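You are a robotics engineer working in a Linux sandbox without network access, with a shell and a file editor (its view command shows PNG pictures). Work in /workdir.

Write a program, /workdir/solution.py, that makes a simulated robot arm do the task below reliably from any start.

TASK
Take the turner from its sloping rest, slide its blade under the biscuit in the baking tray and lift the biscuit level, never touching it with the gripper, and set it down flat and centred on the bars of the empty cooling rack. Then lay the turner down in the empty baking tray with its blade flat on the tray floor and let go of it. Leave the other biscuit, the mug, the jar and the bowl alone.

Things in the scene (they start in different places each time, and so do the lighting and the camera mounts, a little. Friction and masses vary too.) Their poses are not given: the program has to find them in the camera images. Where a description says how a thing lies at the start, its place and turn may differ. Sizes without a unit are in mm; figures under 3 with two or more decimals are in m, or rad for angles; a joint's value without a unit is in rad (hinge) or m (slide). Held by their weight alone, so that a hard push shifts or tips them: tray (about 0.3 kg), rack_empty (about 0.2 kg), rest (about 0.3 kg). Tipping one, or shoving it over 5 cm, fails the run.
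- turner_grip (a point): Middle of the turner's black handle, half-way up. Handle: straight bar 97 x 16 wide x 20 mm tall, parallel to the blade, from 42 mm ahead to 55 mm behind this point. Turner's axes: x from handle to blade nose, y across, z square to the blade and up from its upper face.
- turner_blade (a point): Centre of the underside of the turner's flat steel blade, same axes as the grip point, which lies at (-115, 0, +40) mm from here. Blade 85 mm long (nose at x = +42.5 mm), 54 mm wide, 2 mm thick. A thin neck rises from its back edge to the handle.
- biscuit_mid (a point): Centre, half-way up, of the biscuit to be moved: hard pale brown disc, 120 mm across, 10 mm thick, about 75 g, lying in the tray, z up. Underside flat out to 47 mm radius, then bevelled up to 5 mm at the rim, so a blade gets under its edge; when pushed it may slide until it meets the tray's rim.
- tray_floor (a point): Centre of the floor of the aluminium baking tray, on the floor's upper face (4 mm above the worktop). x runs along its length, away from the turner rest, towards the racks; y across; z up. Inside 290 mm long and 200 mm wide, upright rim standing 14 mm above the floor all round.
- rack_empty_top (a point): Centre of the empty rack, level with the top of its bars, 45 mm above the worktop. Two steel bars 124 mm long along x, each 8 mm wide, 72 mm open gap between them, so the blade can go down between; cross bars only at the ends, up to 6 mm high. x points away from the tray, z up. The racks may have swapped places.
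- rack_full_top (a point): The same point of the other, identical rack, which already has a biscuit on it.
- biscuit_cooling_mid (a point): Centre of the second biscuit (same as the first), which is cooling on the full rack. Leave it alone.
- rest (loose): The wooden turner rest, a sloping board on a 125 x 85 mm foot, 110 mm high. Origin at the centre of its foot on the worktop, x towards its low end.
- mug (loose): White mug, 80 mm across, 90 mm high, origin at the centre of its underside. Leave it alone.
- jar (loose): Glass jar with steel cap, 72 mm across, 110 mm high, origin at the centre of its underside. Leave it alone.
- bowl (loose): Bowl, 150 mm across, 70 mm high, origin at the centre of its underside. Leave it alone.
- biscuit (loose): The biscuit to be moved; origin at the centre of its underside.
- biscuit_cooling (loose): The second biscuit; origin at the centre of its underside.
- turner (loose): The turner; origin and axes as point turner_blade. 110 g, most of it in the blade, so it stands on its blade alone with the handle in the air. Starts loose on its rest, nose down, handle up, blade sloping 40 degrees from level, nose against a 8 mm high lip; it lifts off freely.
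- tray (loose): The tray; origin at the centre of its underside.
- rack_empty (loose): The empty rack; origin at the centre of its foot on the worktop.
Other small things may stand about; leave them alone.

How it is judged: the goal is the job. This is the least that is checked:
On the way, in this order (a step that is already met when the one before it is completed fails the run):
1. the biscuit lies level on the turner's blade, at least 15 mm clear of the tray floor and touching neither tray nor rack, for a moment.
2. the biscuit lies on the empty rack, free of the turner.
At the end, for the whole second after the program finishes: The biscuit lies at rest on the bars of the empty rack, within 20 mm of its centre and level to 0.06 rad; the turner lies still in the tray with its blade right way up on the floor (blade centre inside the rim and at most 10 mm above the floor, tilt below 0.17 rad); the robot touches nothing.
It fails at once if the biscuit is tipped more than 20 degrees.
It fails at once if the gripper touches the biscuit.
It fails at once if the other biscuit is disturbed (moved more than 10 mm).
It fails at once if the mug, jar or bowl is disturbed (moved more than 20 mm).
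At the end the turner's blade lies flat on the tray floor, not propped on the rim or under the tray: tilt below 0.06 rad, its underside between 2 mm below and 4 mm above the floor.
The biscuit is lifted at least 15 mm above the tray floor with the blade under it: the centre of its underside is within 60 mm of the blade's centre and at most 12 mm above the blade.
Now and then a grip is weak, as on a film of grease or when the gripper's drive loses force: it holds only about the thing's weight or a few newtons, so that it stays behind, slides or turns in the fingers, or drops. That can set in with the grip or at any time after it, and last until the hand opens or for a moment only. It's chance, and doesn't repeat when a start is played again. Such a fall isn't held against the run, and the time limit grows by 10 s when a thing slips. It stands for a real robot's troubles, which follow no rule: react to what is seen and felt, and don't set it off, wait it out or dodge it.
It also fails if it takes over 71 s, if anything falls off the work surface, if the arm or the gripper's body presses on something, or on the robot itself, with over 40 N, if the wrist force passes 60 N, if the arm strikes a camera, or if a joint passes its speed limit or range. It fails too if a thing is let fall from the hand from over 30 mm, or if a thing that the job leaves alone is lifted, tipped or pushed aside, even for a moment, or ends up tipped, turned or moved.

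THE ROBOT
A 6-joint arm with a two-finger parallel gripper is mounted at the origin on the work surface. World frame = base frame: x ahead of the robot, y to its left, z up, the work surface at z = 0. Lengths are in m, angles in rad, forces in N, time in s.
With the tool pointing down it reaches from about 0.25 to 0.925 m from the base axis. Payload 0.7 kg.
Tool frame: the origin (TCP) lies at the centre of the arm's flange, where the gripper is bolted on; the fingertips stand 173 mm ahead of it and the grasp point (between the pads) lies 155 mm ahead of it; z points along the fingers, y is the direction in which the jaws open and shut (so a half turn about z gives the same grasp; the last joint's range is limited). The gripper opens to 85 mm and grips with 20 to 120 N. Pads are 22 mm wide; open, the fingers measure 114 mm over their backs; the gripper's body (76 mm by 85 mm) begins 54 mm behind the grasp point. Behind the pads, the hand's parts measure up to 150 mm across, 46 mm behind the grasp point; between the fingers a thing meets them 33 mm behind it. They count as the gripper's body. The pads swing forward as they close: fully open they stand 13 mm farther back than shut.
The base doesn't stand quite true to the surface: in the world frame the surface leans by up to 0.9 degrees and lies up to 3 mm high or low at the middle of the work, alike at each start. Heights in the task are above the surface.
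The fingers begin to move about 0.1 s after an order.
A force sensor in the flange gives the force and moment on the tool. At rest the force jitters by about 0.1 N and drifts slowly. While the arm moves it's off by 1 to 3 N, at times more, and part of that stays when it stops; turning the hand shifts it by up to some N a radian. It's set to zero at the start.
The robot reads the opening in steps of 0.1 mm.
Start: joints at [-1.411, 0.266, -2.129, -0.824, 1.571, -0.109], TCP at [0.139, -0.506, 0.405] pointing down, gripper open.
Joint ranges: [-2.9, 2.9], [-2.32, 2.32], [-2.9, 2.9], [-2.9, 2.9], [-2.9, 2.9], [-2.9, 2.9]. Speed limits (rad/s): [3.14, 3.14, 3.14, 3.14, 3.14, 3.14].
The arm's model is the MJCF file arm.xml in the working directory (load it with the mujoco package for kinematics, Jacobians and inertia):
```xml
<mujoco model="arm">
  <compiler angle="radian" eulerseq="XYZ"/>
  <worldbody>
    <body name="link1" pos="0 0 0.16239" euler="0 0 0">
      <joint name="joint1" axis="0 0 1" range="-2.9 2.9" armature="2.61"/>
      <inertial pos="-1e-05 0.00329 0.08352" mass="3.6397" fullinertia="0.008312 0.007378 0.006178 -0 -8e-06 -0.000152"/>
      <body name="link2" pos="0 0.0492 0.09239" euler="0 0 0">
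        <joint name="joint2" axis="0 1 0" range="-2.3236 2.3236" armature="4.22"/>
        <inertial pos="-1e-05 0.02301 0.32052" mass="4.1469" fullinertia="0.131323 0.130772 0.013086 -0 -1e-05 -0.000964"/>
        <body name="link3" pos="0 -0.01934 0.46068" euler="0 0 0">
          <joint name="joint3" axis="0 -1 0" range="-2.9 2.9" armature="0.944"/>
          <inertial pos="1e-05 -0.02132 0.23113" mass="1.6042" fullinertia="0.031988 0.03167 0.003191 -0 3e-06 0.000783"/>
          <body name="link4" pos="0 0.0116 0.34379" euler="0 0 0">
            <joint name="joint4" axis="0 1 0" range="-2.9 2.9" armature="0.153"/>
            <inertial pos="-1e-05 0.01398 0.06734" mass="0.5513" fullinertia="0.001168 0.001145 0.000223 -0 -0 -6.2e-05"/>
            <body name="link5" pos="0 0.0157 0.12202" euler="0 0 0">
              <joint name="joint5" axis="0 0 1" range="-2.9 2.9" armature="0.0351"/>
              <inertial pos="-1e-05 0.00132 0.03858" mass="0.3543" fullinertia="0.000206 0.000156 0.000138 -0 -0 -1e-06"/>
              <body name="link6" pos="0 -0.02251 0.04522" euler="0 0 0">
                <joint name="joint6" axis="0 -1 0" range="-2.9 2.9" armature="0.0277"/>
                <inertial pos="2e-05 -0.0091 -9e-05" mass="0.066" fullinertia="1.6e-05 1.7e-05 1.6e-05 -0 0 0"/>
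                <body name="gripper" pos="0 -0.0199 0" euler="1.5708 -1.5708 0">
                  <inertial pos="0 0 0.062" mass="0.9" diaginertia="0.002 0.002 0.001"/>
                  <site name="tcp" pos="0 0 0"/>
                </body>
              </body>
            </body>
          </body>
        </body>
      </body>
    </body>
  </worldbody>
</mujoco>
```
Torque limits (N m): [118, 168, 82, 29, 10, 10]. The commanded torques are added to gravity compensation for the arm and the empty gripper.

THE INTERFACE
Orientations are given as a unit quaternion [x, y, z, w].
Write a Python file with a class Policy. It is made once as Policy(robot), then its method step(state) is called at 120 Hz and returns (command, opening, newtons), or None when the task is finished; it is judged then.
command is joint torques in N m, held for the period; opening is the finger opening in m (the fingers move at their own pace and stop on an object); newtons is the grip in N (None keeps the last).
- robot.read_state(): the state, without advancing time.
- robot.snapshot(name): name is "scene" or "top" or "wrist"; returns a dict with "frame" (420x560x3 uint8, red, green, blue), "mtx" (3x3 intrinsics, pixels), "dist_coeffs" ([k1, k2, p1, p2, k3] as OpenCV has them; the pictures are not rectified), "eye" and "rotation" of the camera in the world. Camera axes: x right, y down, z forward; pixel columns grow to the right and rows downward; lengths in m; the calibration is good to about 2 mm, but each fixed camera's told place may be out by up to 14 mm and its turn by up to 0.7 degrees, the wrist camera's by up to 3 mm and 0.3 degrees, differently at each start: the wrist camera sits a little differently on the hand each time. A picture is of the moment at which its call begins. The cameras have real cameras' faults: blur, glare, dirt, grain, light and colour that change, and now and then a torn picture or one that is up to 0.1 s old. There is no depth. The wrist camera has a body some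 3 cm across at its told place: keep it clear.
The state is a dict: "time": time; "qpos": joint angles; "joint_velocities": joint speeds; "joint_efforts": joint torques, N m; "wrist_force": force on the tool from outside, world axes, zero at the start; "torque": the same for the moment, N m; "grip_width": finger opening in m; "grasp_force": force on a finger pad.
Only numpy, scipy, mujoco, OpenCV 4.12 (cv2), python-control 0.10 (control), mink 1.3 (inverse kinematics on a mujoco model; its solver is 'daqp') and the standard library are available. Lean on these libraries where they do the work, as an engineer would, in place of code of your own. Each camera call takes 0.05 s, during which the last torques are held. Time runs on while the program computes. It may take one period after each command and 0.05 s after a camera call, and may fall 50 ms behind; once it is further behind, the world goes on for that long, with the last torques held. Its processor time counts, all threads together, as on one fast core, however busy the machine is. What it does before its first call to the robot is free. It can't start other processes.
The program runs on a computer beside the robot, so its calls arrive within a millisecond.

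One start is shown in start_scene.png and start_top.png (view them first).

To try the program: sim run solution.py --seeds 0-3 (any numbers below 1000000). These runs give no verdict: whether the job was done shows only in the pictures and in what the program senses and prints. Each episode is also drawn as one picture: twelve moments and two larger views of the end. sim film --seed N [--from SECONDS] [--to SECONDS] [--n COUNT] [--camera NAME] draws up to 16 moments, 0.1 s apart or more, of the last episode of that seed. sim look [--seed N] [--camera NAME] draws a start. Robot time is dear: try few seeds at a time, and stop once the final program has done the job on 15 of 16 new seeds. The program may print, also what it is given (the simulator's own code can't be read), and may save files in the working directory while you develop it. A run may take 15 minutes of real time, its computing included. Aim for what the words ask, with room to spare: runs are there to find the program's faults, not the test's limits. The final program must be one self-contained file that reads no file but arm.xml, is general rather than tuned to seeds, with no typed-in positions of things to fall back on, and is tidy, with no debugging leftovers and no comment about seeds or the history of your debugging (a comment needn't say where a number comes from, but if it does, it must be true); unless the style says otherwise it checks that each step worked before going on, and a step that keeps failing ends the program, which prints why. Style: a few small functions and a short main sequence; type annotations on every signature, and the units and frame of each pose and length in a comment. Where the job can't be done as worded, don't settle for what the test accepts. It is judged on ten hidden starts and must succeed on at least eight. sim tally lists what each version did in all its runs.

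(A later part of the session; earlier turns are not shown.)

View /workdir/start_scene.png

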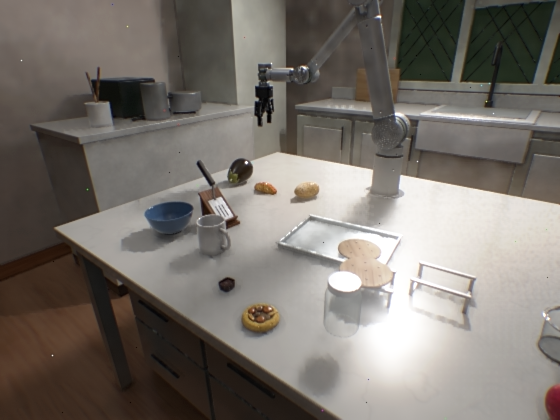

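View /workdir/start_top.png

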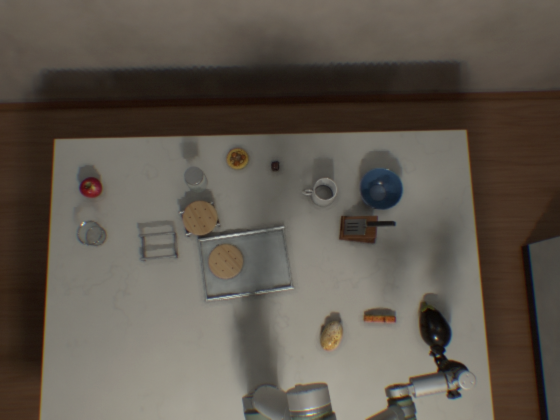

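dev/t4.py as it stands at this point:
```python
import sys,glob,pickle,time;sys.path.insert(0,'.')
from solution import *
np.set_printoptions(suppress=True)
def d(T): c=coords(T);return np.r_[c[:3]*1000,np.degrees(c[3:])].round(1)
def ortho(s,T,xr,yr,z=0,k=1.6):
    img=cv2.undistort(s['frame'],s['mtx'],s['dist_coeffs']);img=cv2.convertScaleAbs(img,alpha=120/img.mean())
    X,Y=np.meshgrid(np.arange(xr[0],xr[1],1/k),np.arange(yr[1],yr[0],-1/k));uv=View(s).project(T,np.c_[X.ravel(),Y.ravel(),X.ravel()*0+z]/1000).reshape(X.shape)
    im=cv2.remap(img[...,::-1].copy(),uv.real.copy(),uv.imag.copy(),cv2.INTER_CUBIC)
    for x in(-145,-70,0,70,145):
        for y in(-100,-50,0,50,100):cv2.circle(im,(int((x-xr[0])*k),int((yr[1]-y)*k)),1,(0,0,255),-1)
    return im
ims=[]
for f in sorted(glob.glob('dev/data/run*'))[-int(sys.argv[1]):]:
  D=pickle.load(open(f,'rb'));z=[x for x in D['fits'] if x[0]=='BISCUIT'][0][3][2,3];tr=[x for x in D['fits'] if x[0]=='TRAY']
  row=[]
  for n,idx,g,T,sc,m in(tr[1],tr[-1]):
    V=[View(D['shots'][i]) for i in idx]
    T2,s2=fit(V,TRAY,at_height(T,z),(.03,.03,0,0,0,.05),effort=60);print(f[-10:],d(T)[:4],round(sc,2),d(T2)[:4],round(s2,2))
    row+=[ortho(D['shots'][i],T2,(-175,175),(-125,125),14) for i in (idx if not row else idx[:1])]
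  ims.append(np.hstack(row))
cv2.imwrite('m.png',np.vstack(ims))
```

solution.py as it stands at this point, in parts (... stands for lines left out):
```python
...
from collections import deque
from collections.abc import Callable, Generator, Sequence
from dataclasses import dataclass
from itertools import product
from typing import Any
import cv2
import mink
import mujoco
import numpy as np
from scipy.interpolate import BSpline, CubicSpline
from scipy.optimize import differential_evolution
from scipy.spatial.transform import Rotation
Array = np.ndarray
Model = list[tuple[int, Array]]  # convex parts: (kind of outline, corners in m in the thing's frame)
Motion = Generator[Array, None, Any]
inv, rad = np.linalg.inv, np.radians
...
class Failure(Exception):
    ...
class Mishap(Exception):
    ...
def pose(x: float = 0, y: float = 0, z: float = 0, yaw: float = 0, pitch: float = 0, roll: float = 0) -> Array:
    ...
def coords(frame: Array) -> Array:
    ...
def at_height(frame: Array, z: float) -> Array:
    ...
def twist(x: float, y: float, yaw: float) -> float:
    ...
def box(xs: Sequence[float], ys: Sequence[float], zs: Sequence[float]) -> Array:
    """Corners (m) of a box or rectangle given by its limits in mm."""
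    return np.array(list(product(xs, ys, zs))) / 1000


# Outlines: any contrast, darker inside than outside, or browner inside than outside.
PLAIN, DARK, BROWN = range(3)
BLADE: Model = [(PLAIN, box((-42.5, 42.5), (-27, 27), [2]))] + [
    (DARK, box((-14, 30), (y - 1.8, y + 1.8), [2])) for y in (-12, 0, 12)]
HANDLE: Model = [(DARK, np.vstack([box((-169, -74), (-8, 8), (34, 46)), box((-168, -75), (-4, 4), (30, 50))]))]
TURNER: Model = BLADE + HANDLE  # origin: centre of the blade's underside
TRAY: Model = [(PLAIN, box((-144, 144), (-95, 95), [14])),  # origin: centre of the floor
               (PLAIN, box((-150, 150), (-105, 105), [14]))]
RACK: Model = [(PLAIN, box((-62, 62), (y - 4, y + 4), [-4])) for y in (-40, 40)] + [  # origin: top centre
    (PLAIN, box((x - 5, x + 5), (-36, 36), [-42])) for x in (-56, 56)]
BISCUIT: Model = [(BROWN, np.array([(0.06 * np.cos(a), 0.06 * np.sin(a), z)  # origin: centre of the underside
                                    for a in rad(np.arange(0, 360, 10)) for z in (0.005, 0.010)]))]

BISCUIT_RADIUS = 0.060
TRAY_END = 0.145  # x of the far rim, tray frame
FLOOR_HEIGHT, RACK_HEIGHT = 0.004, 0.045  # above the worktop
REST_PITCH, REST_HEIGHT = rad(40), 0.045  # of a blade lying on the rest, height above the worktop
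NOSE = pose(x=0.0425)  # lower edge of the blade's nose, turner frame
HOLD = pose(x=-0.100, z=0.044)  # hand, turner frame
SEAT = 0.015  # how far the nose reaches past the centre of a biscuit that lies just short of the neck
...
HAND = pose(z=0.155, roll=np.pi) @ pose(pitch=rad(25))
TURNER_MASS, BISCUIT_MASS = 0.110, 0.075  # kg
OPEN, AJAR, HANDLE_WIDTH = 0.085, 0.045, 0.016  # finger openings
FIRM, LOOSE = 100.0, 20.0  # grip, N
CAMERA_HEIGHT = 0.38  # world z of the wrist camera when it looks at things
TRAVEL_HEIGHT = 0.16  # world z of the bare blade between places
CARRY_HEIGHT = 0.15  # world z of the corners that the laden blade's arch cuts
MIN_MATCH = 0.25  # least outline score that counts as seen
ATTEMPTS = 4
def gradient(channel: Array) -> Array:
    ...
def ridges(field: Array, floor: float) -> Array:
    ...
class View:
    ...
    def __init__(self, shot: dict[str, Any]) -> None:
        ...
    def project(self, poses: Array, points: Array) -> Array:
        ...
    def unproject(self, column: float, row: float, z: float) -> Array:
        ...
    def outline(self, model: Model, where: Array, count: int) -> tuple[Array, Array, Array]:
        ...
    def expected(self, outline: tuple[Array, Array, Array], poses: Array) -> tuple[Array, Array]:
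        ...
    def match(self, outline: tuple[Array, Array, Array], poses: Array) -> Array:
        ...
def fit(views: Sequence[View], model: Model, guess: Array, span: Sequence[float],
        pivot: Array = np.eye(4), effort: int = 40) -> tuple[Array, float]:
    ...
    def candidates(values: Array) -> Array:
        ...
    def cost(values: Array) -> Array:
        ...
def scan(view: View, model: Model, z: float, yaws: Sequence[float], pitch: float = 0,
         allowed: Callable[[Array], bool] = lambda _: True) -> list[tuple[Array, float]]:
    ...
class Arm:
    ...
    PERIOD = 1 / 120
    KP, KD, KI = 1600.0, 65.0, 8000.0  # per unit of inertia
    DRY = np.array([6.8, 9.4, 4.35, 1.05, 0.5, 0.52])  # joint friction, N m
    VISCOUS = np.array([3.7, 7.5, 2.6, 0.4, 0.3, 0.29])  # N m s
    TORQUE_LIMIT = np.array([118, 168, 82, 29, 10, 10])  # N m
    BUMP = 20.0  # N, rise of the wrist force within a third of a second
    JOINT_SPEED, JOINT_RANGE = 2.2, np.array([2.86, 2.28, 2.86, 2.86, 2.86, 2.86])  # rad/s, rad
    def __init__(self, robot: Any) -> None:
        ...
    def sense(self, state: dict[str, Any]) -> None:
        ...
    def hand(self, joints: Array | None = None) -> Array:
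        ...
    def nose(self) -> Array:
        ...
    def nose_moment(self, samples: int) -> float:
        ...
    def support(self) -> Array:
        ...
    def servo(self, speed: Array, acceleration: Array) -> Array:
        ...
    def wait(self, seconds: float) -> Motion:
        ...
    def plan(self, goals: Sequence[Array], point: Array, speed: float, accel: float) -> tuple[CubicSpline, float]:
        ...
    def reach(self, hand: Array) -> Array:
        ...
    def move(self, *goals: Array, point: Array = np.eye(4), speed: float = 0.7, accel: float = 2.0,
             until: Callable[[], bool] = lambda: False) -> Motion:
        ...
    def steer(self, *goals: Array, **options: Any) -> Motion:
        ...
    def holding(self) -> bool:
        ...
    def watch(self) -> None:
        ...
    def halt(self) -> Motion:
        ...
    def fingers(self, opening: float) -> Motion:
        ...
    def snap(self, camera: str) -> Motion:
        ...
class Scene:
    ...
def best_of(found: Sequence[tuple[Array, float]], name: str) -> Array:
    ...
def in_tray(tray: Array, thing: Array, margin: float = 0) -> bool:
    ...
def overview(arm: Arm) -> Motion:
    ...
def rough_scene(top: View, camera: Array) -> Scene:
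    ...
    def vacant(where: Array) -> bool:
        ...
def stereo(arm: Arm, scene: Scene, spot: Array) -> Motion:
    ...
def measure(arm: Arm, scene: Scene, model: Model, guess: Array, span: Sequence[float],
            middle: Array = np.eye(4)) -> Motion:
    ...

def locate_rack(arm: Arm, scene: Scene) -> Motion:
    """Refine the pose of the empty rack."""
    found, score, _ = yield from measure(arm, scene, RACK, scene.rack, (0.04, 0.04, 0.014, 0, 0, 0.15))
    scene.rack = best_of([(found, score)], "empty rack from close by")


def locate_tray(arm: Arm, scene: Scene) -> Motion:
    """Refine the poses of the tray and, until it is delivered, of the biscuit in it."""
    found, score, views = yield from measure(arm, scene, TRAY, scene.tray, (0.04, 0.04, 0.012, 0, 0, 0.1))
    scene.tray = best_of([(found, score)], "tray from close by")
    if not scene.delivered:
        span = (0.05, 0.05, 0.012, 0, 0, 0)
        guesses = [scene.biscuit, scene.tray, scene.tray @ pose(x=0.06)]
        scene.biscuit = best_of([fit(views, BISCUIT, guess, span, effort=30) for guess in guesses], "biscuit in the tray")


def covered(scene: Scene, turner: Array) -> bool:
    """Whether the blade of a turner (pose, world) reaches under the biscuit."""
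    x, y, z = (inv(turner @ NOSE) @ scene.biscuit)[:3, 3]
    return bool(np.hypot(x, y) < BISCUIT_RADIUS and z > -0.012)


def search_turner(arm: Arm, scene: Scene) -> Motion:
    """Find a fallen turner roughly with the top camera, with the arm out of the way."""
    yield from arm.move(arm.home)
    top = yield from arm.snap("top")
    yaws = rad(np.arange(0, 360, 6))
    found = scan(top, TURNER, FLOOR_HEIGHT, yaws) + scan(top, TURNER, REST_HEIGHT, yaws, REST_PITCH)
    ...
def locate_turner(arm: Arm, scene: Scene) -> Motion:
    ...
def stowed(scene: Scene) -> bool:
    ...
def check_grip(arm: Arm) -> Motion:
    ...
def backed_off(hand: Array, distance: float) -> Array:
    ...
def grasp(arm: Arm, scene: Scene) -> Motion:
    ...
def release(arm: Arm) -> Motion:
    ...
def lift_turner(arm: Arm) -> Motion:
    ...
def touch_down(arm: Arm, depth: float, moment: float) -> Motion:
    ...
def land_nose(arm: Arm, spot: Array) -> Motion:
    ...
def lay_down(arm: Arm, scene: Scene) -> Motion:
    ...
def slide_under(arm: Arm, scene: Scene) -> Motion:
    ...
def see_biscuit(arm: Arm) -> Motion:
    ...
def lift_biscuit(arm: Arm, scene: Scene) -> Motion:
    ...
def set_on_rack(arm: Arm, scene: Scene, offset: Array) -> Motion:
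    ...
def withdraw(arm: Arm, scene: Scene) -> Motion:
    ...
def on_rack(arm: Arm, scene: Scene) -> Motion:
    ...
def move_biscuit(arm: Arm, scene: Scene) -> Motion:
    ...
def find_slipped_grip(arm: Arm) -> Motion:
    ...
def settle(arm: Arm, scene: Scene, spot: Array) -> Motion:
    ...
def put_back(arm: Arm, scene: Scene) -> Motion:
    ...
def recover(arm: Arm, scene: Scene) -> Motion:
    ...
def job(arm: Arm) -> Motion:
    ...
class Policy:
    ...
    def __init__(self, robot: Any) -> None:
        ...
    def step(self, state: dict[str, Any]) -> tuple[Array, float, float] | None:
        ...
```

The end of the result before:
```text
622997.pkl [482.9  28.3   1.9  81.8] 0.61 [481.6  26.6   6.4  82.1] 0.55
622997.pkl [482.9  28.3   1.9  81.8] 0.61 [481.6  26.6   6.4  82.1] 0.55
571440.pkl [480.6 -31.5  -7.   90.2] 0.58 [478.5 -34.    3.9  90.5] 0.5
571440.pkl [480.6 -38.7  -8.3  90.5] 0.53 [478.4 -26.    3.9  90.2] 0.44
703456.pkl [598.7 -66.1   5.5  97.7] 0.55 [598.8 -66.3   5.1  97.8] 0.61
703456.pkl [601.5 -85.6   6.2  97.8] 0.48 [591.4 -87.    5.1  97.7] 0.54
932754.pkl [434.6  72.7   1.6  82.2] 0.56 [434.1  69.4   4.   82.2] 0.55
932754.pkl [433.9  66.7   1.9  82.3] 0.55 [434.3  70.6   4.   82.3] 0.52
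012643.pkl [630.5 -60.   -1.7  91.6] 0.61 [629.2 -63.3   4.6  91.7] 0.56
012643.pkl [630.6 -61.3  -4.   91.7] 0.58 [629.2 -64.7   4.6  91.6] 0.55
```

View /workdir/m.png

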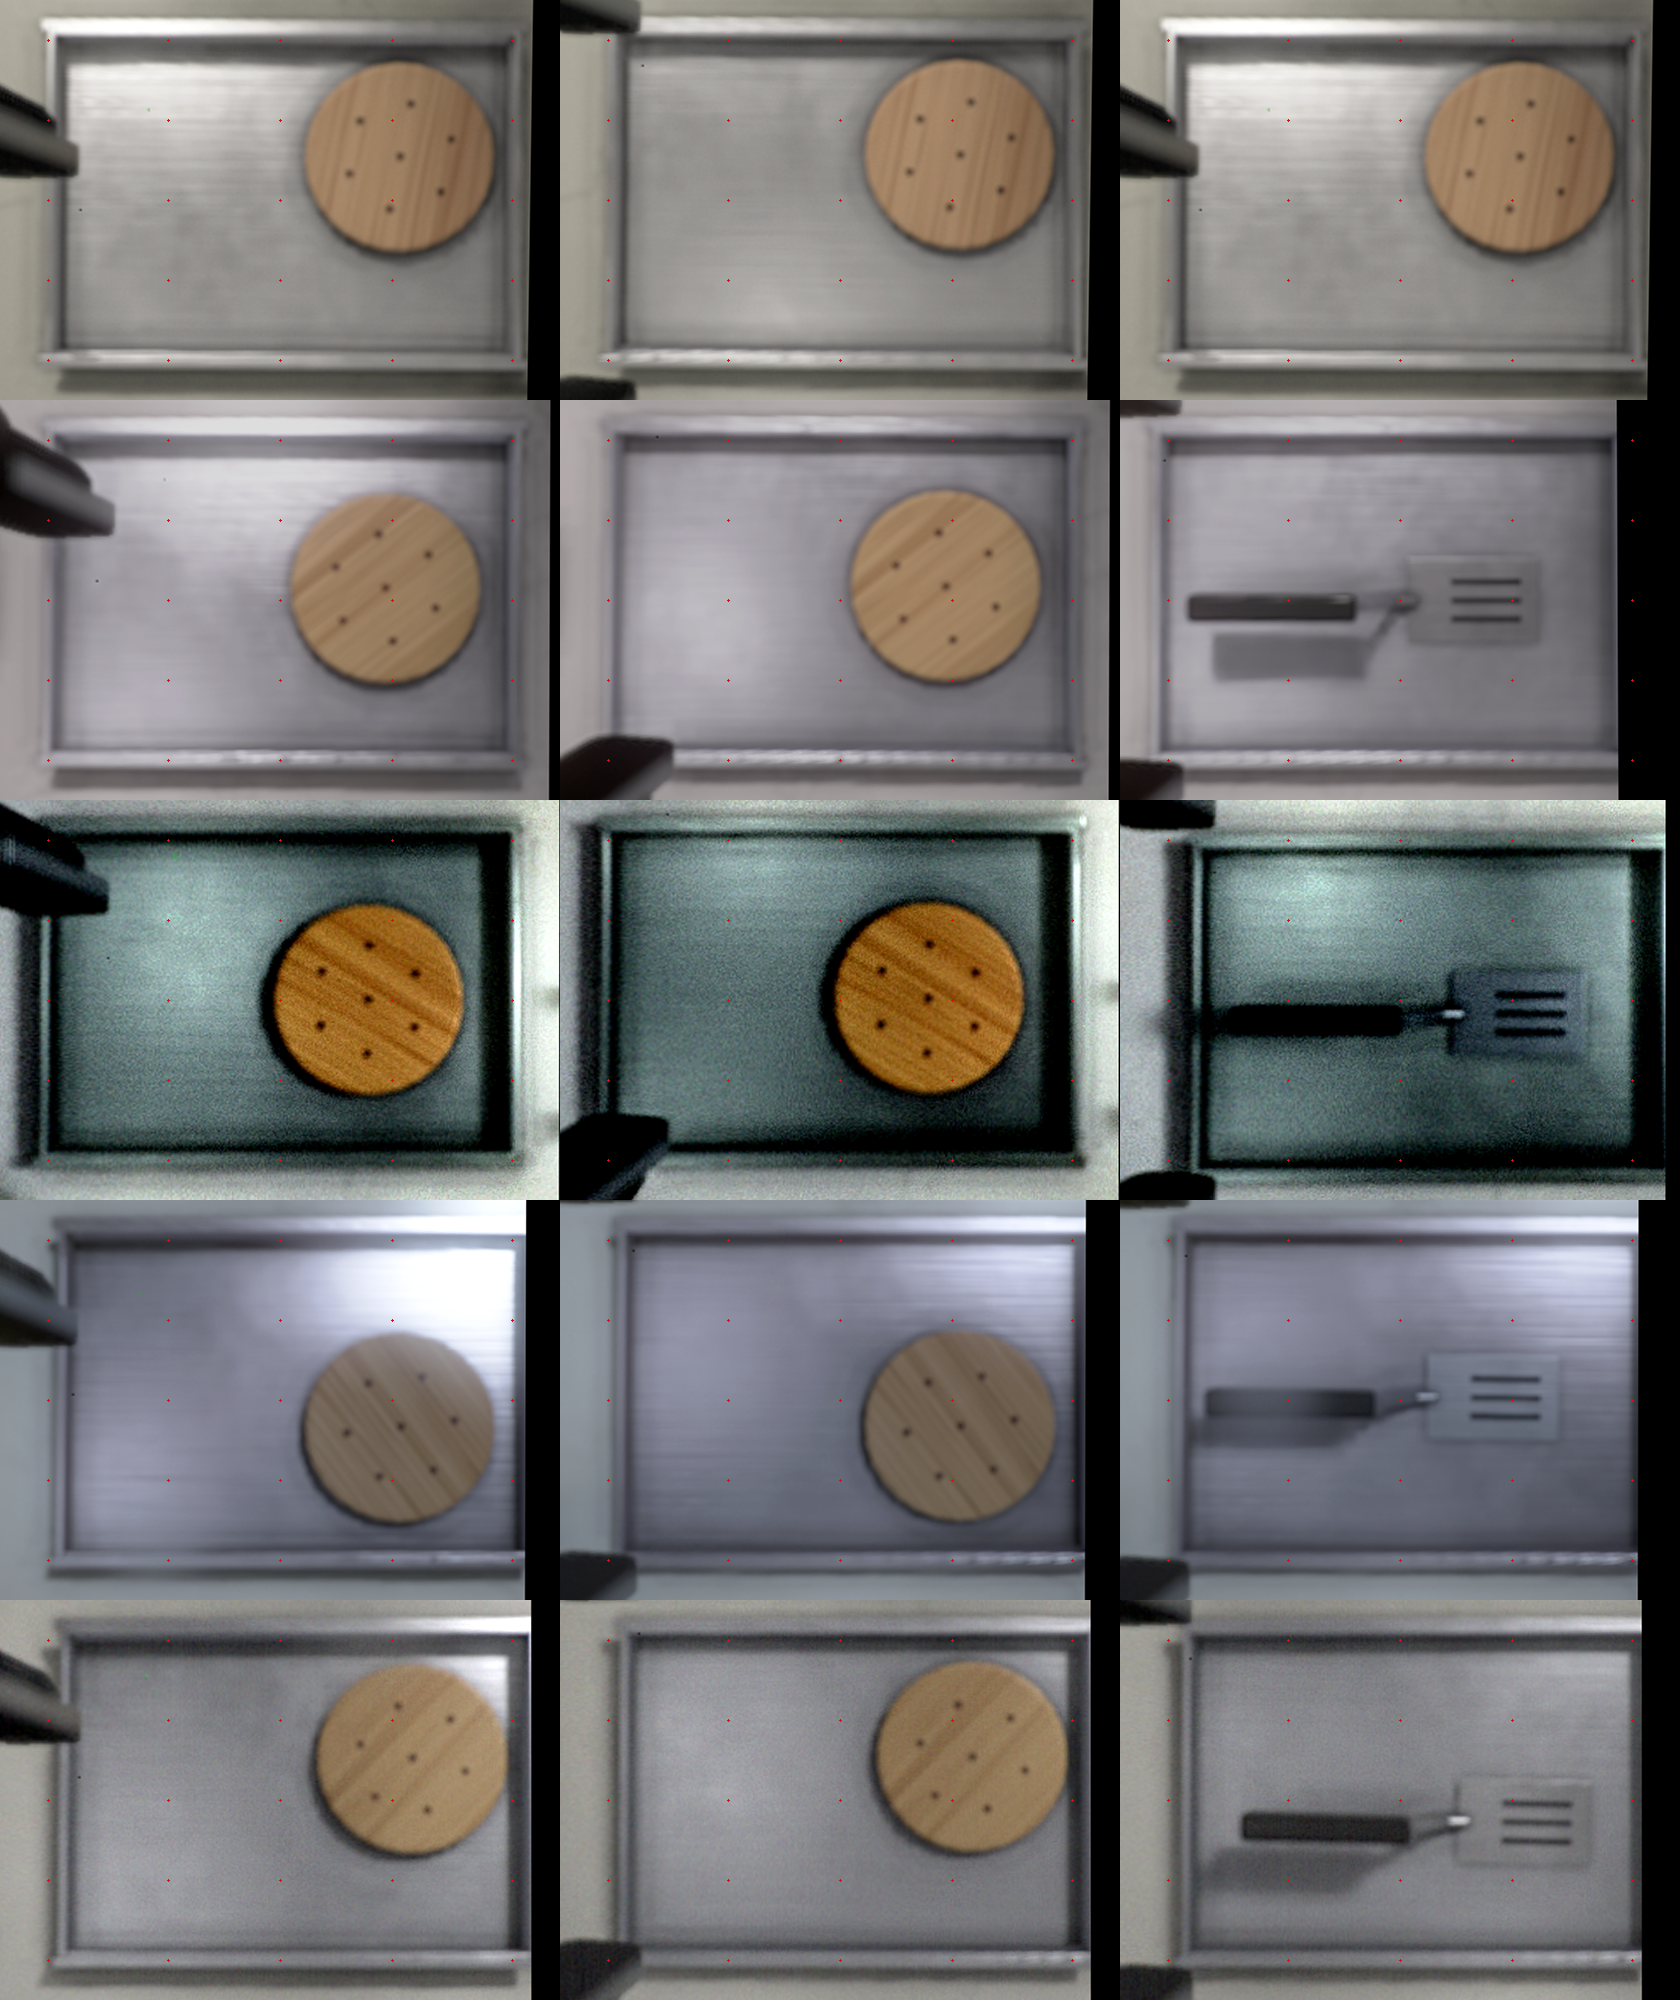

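```bash
cd /workdir; cat > dev/ed.py <<'E'
s=open('solution.py').read()
def rep(a,b):
    global s
    assert s.count(a)==1,a
    s=s.replace(a,b)
def between(a,b,new):
    global s
    i=s.index(a);j=s.index(b,i);s=s[:i]+new+s[j:]
def save():open('solution.py','w').write(s)
E
python - <<'E'
exec(open('dev/ed.py').read())
between("TRAY: Model","RACK: Model",'''TRAY: Model = [(DARK, box((-142.5, 142.5), (-95.5, 95.5), [14]))]  # the rolled rim's inner edge; origin: floor centre
''')
between("def locate_tray","def covered",'''def locate_tray(arm: Arm, scene: Scene) -> Motion:
    """Refine the poses of the tray and, until it is delivered, of the biscuit, which gives the floor's height."""
    for _ in range(2):
        views = yield from stereo(arm, scene, scene.tray @ pose(x=0.03))
        found = [(scene.tray, 1.0)]
        if not scene.delivered:
            guesses = [scene.tray @ pose(x, y) for x in (-0.04, 0.06) for y in (-0.02, 0.02)]
            found = [fit(views, BISCUIT, guess, (0.055, 0.03, 0.012, 0, 0, 0), effort=30) for guess in guesses]
        biscuit, biscuit_score = max(found, key=lambda item: item[1])
        tray, score = fit(views, TRAY, at_height(scene.tray, biscuit[2, 3]), (0.04, 0.04, 0, 0, 0, 0.1), effort=60)
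        if min(score, biscuit_score) > MIN_MATCH:
            scene.tray, scene.biscuit = tray, scene.biscuit if scene.delivered else biscuit
            return
    raise Failure("cannot see the tray from close by" if score <= MIN_MATCH else "the biscuit is not in the tray")


''')
save()
E
python dev/t4.py 5
cat > dev/t5.py <<'E'
import sys,glob,pickle,time;sys.path.insert(0,'.')
from solution import *
import solution as S
np.set_printoptions(suppress=True,linewidth=200)
def d(T): c=coords(T);return np.r_[c[:3]*1000,np.degrees(c[3:])].round(1)
D=pickle.load(open(sorted(glob.glob('dev/data/run*'))[0],'rb'));sh=D['shots'][1];sc=[]
_s=S.scan
def scan(*a,**k):r=_s(*a,**k);sc.append([round(float(x[1]),2) for x in r]);return r
S.scan=scan;ims=[]
for f in sorted(glob.glob('pics/look_*.png'),key=lambda x:int(x[10:-4])):
    if f[10:-4] in('7','8'):continue
    p=dict(sh);im=cv2.imread(f);p['frame']=im[...,::-1].copy();v=View(p);sc.clear()
    try:r=rough_scene(v,np.eye(4))
    except Failure as e:print(f,e,sc);continue
    print(f[10:-4],sc,d(inv(r.tray)@r.biscuit)[:2],d(r.tray)[3],d(r.rack)[3])
    for m,T in[(TURNER,r.turner),(TRAY,r.tray),(BISCUIT,r.biscuit),(RACK,r.rack)]:
        for q in v.project(T,v.outline(m,T,100)[1]):im[round(q.imag),round(q.real)]=(0,255,0)
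    ims.append(im[140:330,110:430])
while len(ims)%6:ims.append(ims[0]*0)
cv2.imwrite('p.png',np.vstack([np.hstack(ims[k:k+6]) for k in range(0,len(ims),6)]))
E
python dev/t5.py
```

View /workdir/p.png

```text
622997.pkl [482.9  28.3   1.9  81.8] 0.61 [480.3  28.1   6.4  81.8] 0.31
622997.pkl [482.9  28.3   1.9  81.8] 0.61 [480.3  28.1   6.4  81.8] 0.31
571440.pkl [480.6 -31.5  -7.   90.2] 0.58 [499.9 -33.9   3.9  90.4] 0.3
571440.pkl [480.6 -38.7  -8.3  90.5] 0.53 [500.  -35.8   3.9  90.4] 0.23
703456.pkl [598.7 -66.1   5.5  97.7] 0.55 [588.5 -67.5   5.1  97.7] 0.35
703456.pkl [601.5 -85.6   6.2  97.8] 0.48 [589.  -68.9   5.1  97.6] 0.35
932754.pkl [434.6  72.7   1.6  82.2] 0.56 [425.8  78.3   4.   81.9] 0.29
932754.pkl [433.9  66.7   1.9  82.3] 0.55 [426.   79.    4.   82.1] 0.25
012643.pkl [630.5 -60.   -1.7  91.6] 0.61 [619.5 -53.5   4.6  91.4] 0.32
012643.pkl [630.6 -61.3  -4.   91.7] 0.58 [619.9 -53.6   4.6  91.6] 0.23
pics/look_1.png cannot see both biscuits [[0.68, 0.6, 0.25], [0.35, 0.34, 0.27]]
pics/look_2.png cannot see both biscuits [[0.71, 0.6, 0.26], [0.31, 0.3, 0.3]]
pics/look_3.png cannot see both biscuits [[0.73, 0.63, 0.24], [0.34, 0.32, 0.3]]
pics/look_4.png cannot see both biscuits [[0.7, 0.66, 0.24], [0.3, 0.29, 0.29]]
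pics/look_5.png cannot see both biscuits [[0.69, 0.58, 0.33], [0.41, 0.4, 0.32]]
pics/look_6.png cannot see the tray [[0.71, 0.64, 0.26], [0.25, 0.25, 0.25]]
pics/look_9.png cannot see both biscuits [[0.69, 0.68, 0.29], [0.38, 0.37, 0.35]]
pics/look_10.png cannot see both biscuits [[0.72, 0.65, 0.25], [0.32, 0.27, 0.27]]
pics/look_11.png cannot see both biscuits [[0.72, 0.68, 0.25], [0.27, 0.27, 0.25]]
pics/look_12.png cannot see both biscuits [[0.65, 0.62, 0.24], [0.36, 0.34, 0.33]]
pics/look_13.png cannot see both biscuits [[0.71, 0.67, 0.26], [0.3, 0.28, 0.27]]
pics/look_14.png cannot see both biscuits [[0.66, 0.59, 0.26], [0.36, 0.34, 0.26]]
pics/look_15.png cannot see both biscuits [[0.67, 0.6, 0.25], [0.27, 0.26, 0.25]]
pics/look_16.png cannot see both biscuits [[0.71, 0.64, 0.26], [0.36, 0.36, 0.34]]
pics/look_17.png cannot see both biscuits [[0.72, 0.65, 0.27], [0.32, 0.32, 0.31]]
pics/look_18.png cannot see both biscuits [[0.65, 0.64, 0.26], [0.28, 0.28, 0.26]]
pics/look_19.png cannot see both biscuits [[0.64, 0.59, 0.25], [0.49, 0.43, 0.22]]
pics/look_20.png cannot see the tray [[0.71, 0.67, 0.25], [0.25, 0.23, 0.23]]
pics/look_21.png cannot see both biscuits [[0.68, 0.62, 0.26], [0.42, 0.4, 0.23]]
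pics/look_22.png cannot see both biscuits [[0.7, 0.62, 0.29], [0.36, 0.35, 0.33]]
pics/look_23.png cannot see both biscuits [[0.69, 0.64, 0.26], [0.3, 0.3, 0.23]]
pics/look_24.png cannot see both biscuits [[0.7, 0.61, 0.28], [0.29, 0.28, 0.24]]
pics/look_25.png cannot see both biscuits [[0.68, 0.55, 0.31], [0.32, 0.28, 0.27]]
pics/look_26.png cannot see both biscuits [[0.69, 0.68, 0.32], [0.28, 0.26, 0.24]]
pics/look_27.png cannot see both biscuits [[0.72, 0.64, 0.26], [0.28, 0.24, 0.24]]
pics/look_28.png cannot see both biscuits [[0.69, 0.64, 0.24], [0.41, 0.4, 0.27]]
pics/look_29.png cannot see both biscuits [[0.71, 0.69, 0.24], [0.3, 0.3, 0.27]]
pics/look_30.png cannot see both biscuits [[0.72, 0.67, 0.26], [0.27, 0.24, 0.21]]
pics/look_31.png cannot see both biscuits [[0.69, 0.65, 0.26], [0.37, 0.36, 0.36]]
pics/look_32.png cannot see both biscuits [[0.7, 0.65, 0.27], [0.3, 0.3, 0.26]]
pics/look_33.png cannot see both biscuits [[0.71, 0.65, 0.27], [0.41, 0.39, 0.26]]
34 [[0.69, 0.65, 0.24], [0.4, 0.26, 0.26], [0.39, 0.27, 0.24], [0.35, 0.22, 0.18]] [ 62.3 -25.7] 87.6 106.6
pics/look_35.png cannot see both biscuits [[0.68, 0.66, 0.26], [0.38, 0.35, 0.27]]
pics/look_36.png cannot see both biscuits [[0.74, 0.67, 0.28], [0.32, 0.32, 0.24]]
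pics/look_37.png cannot see the tray [[0.71, 0.69, 0.28], [0.23, 0.23, 0.23]]
pics/look_38.png cannot see both biscuits [[0.72, 0.61, 0.25], [0.37, 0.36, 0.25]]
```

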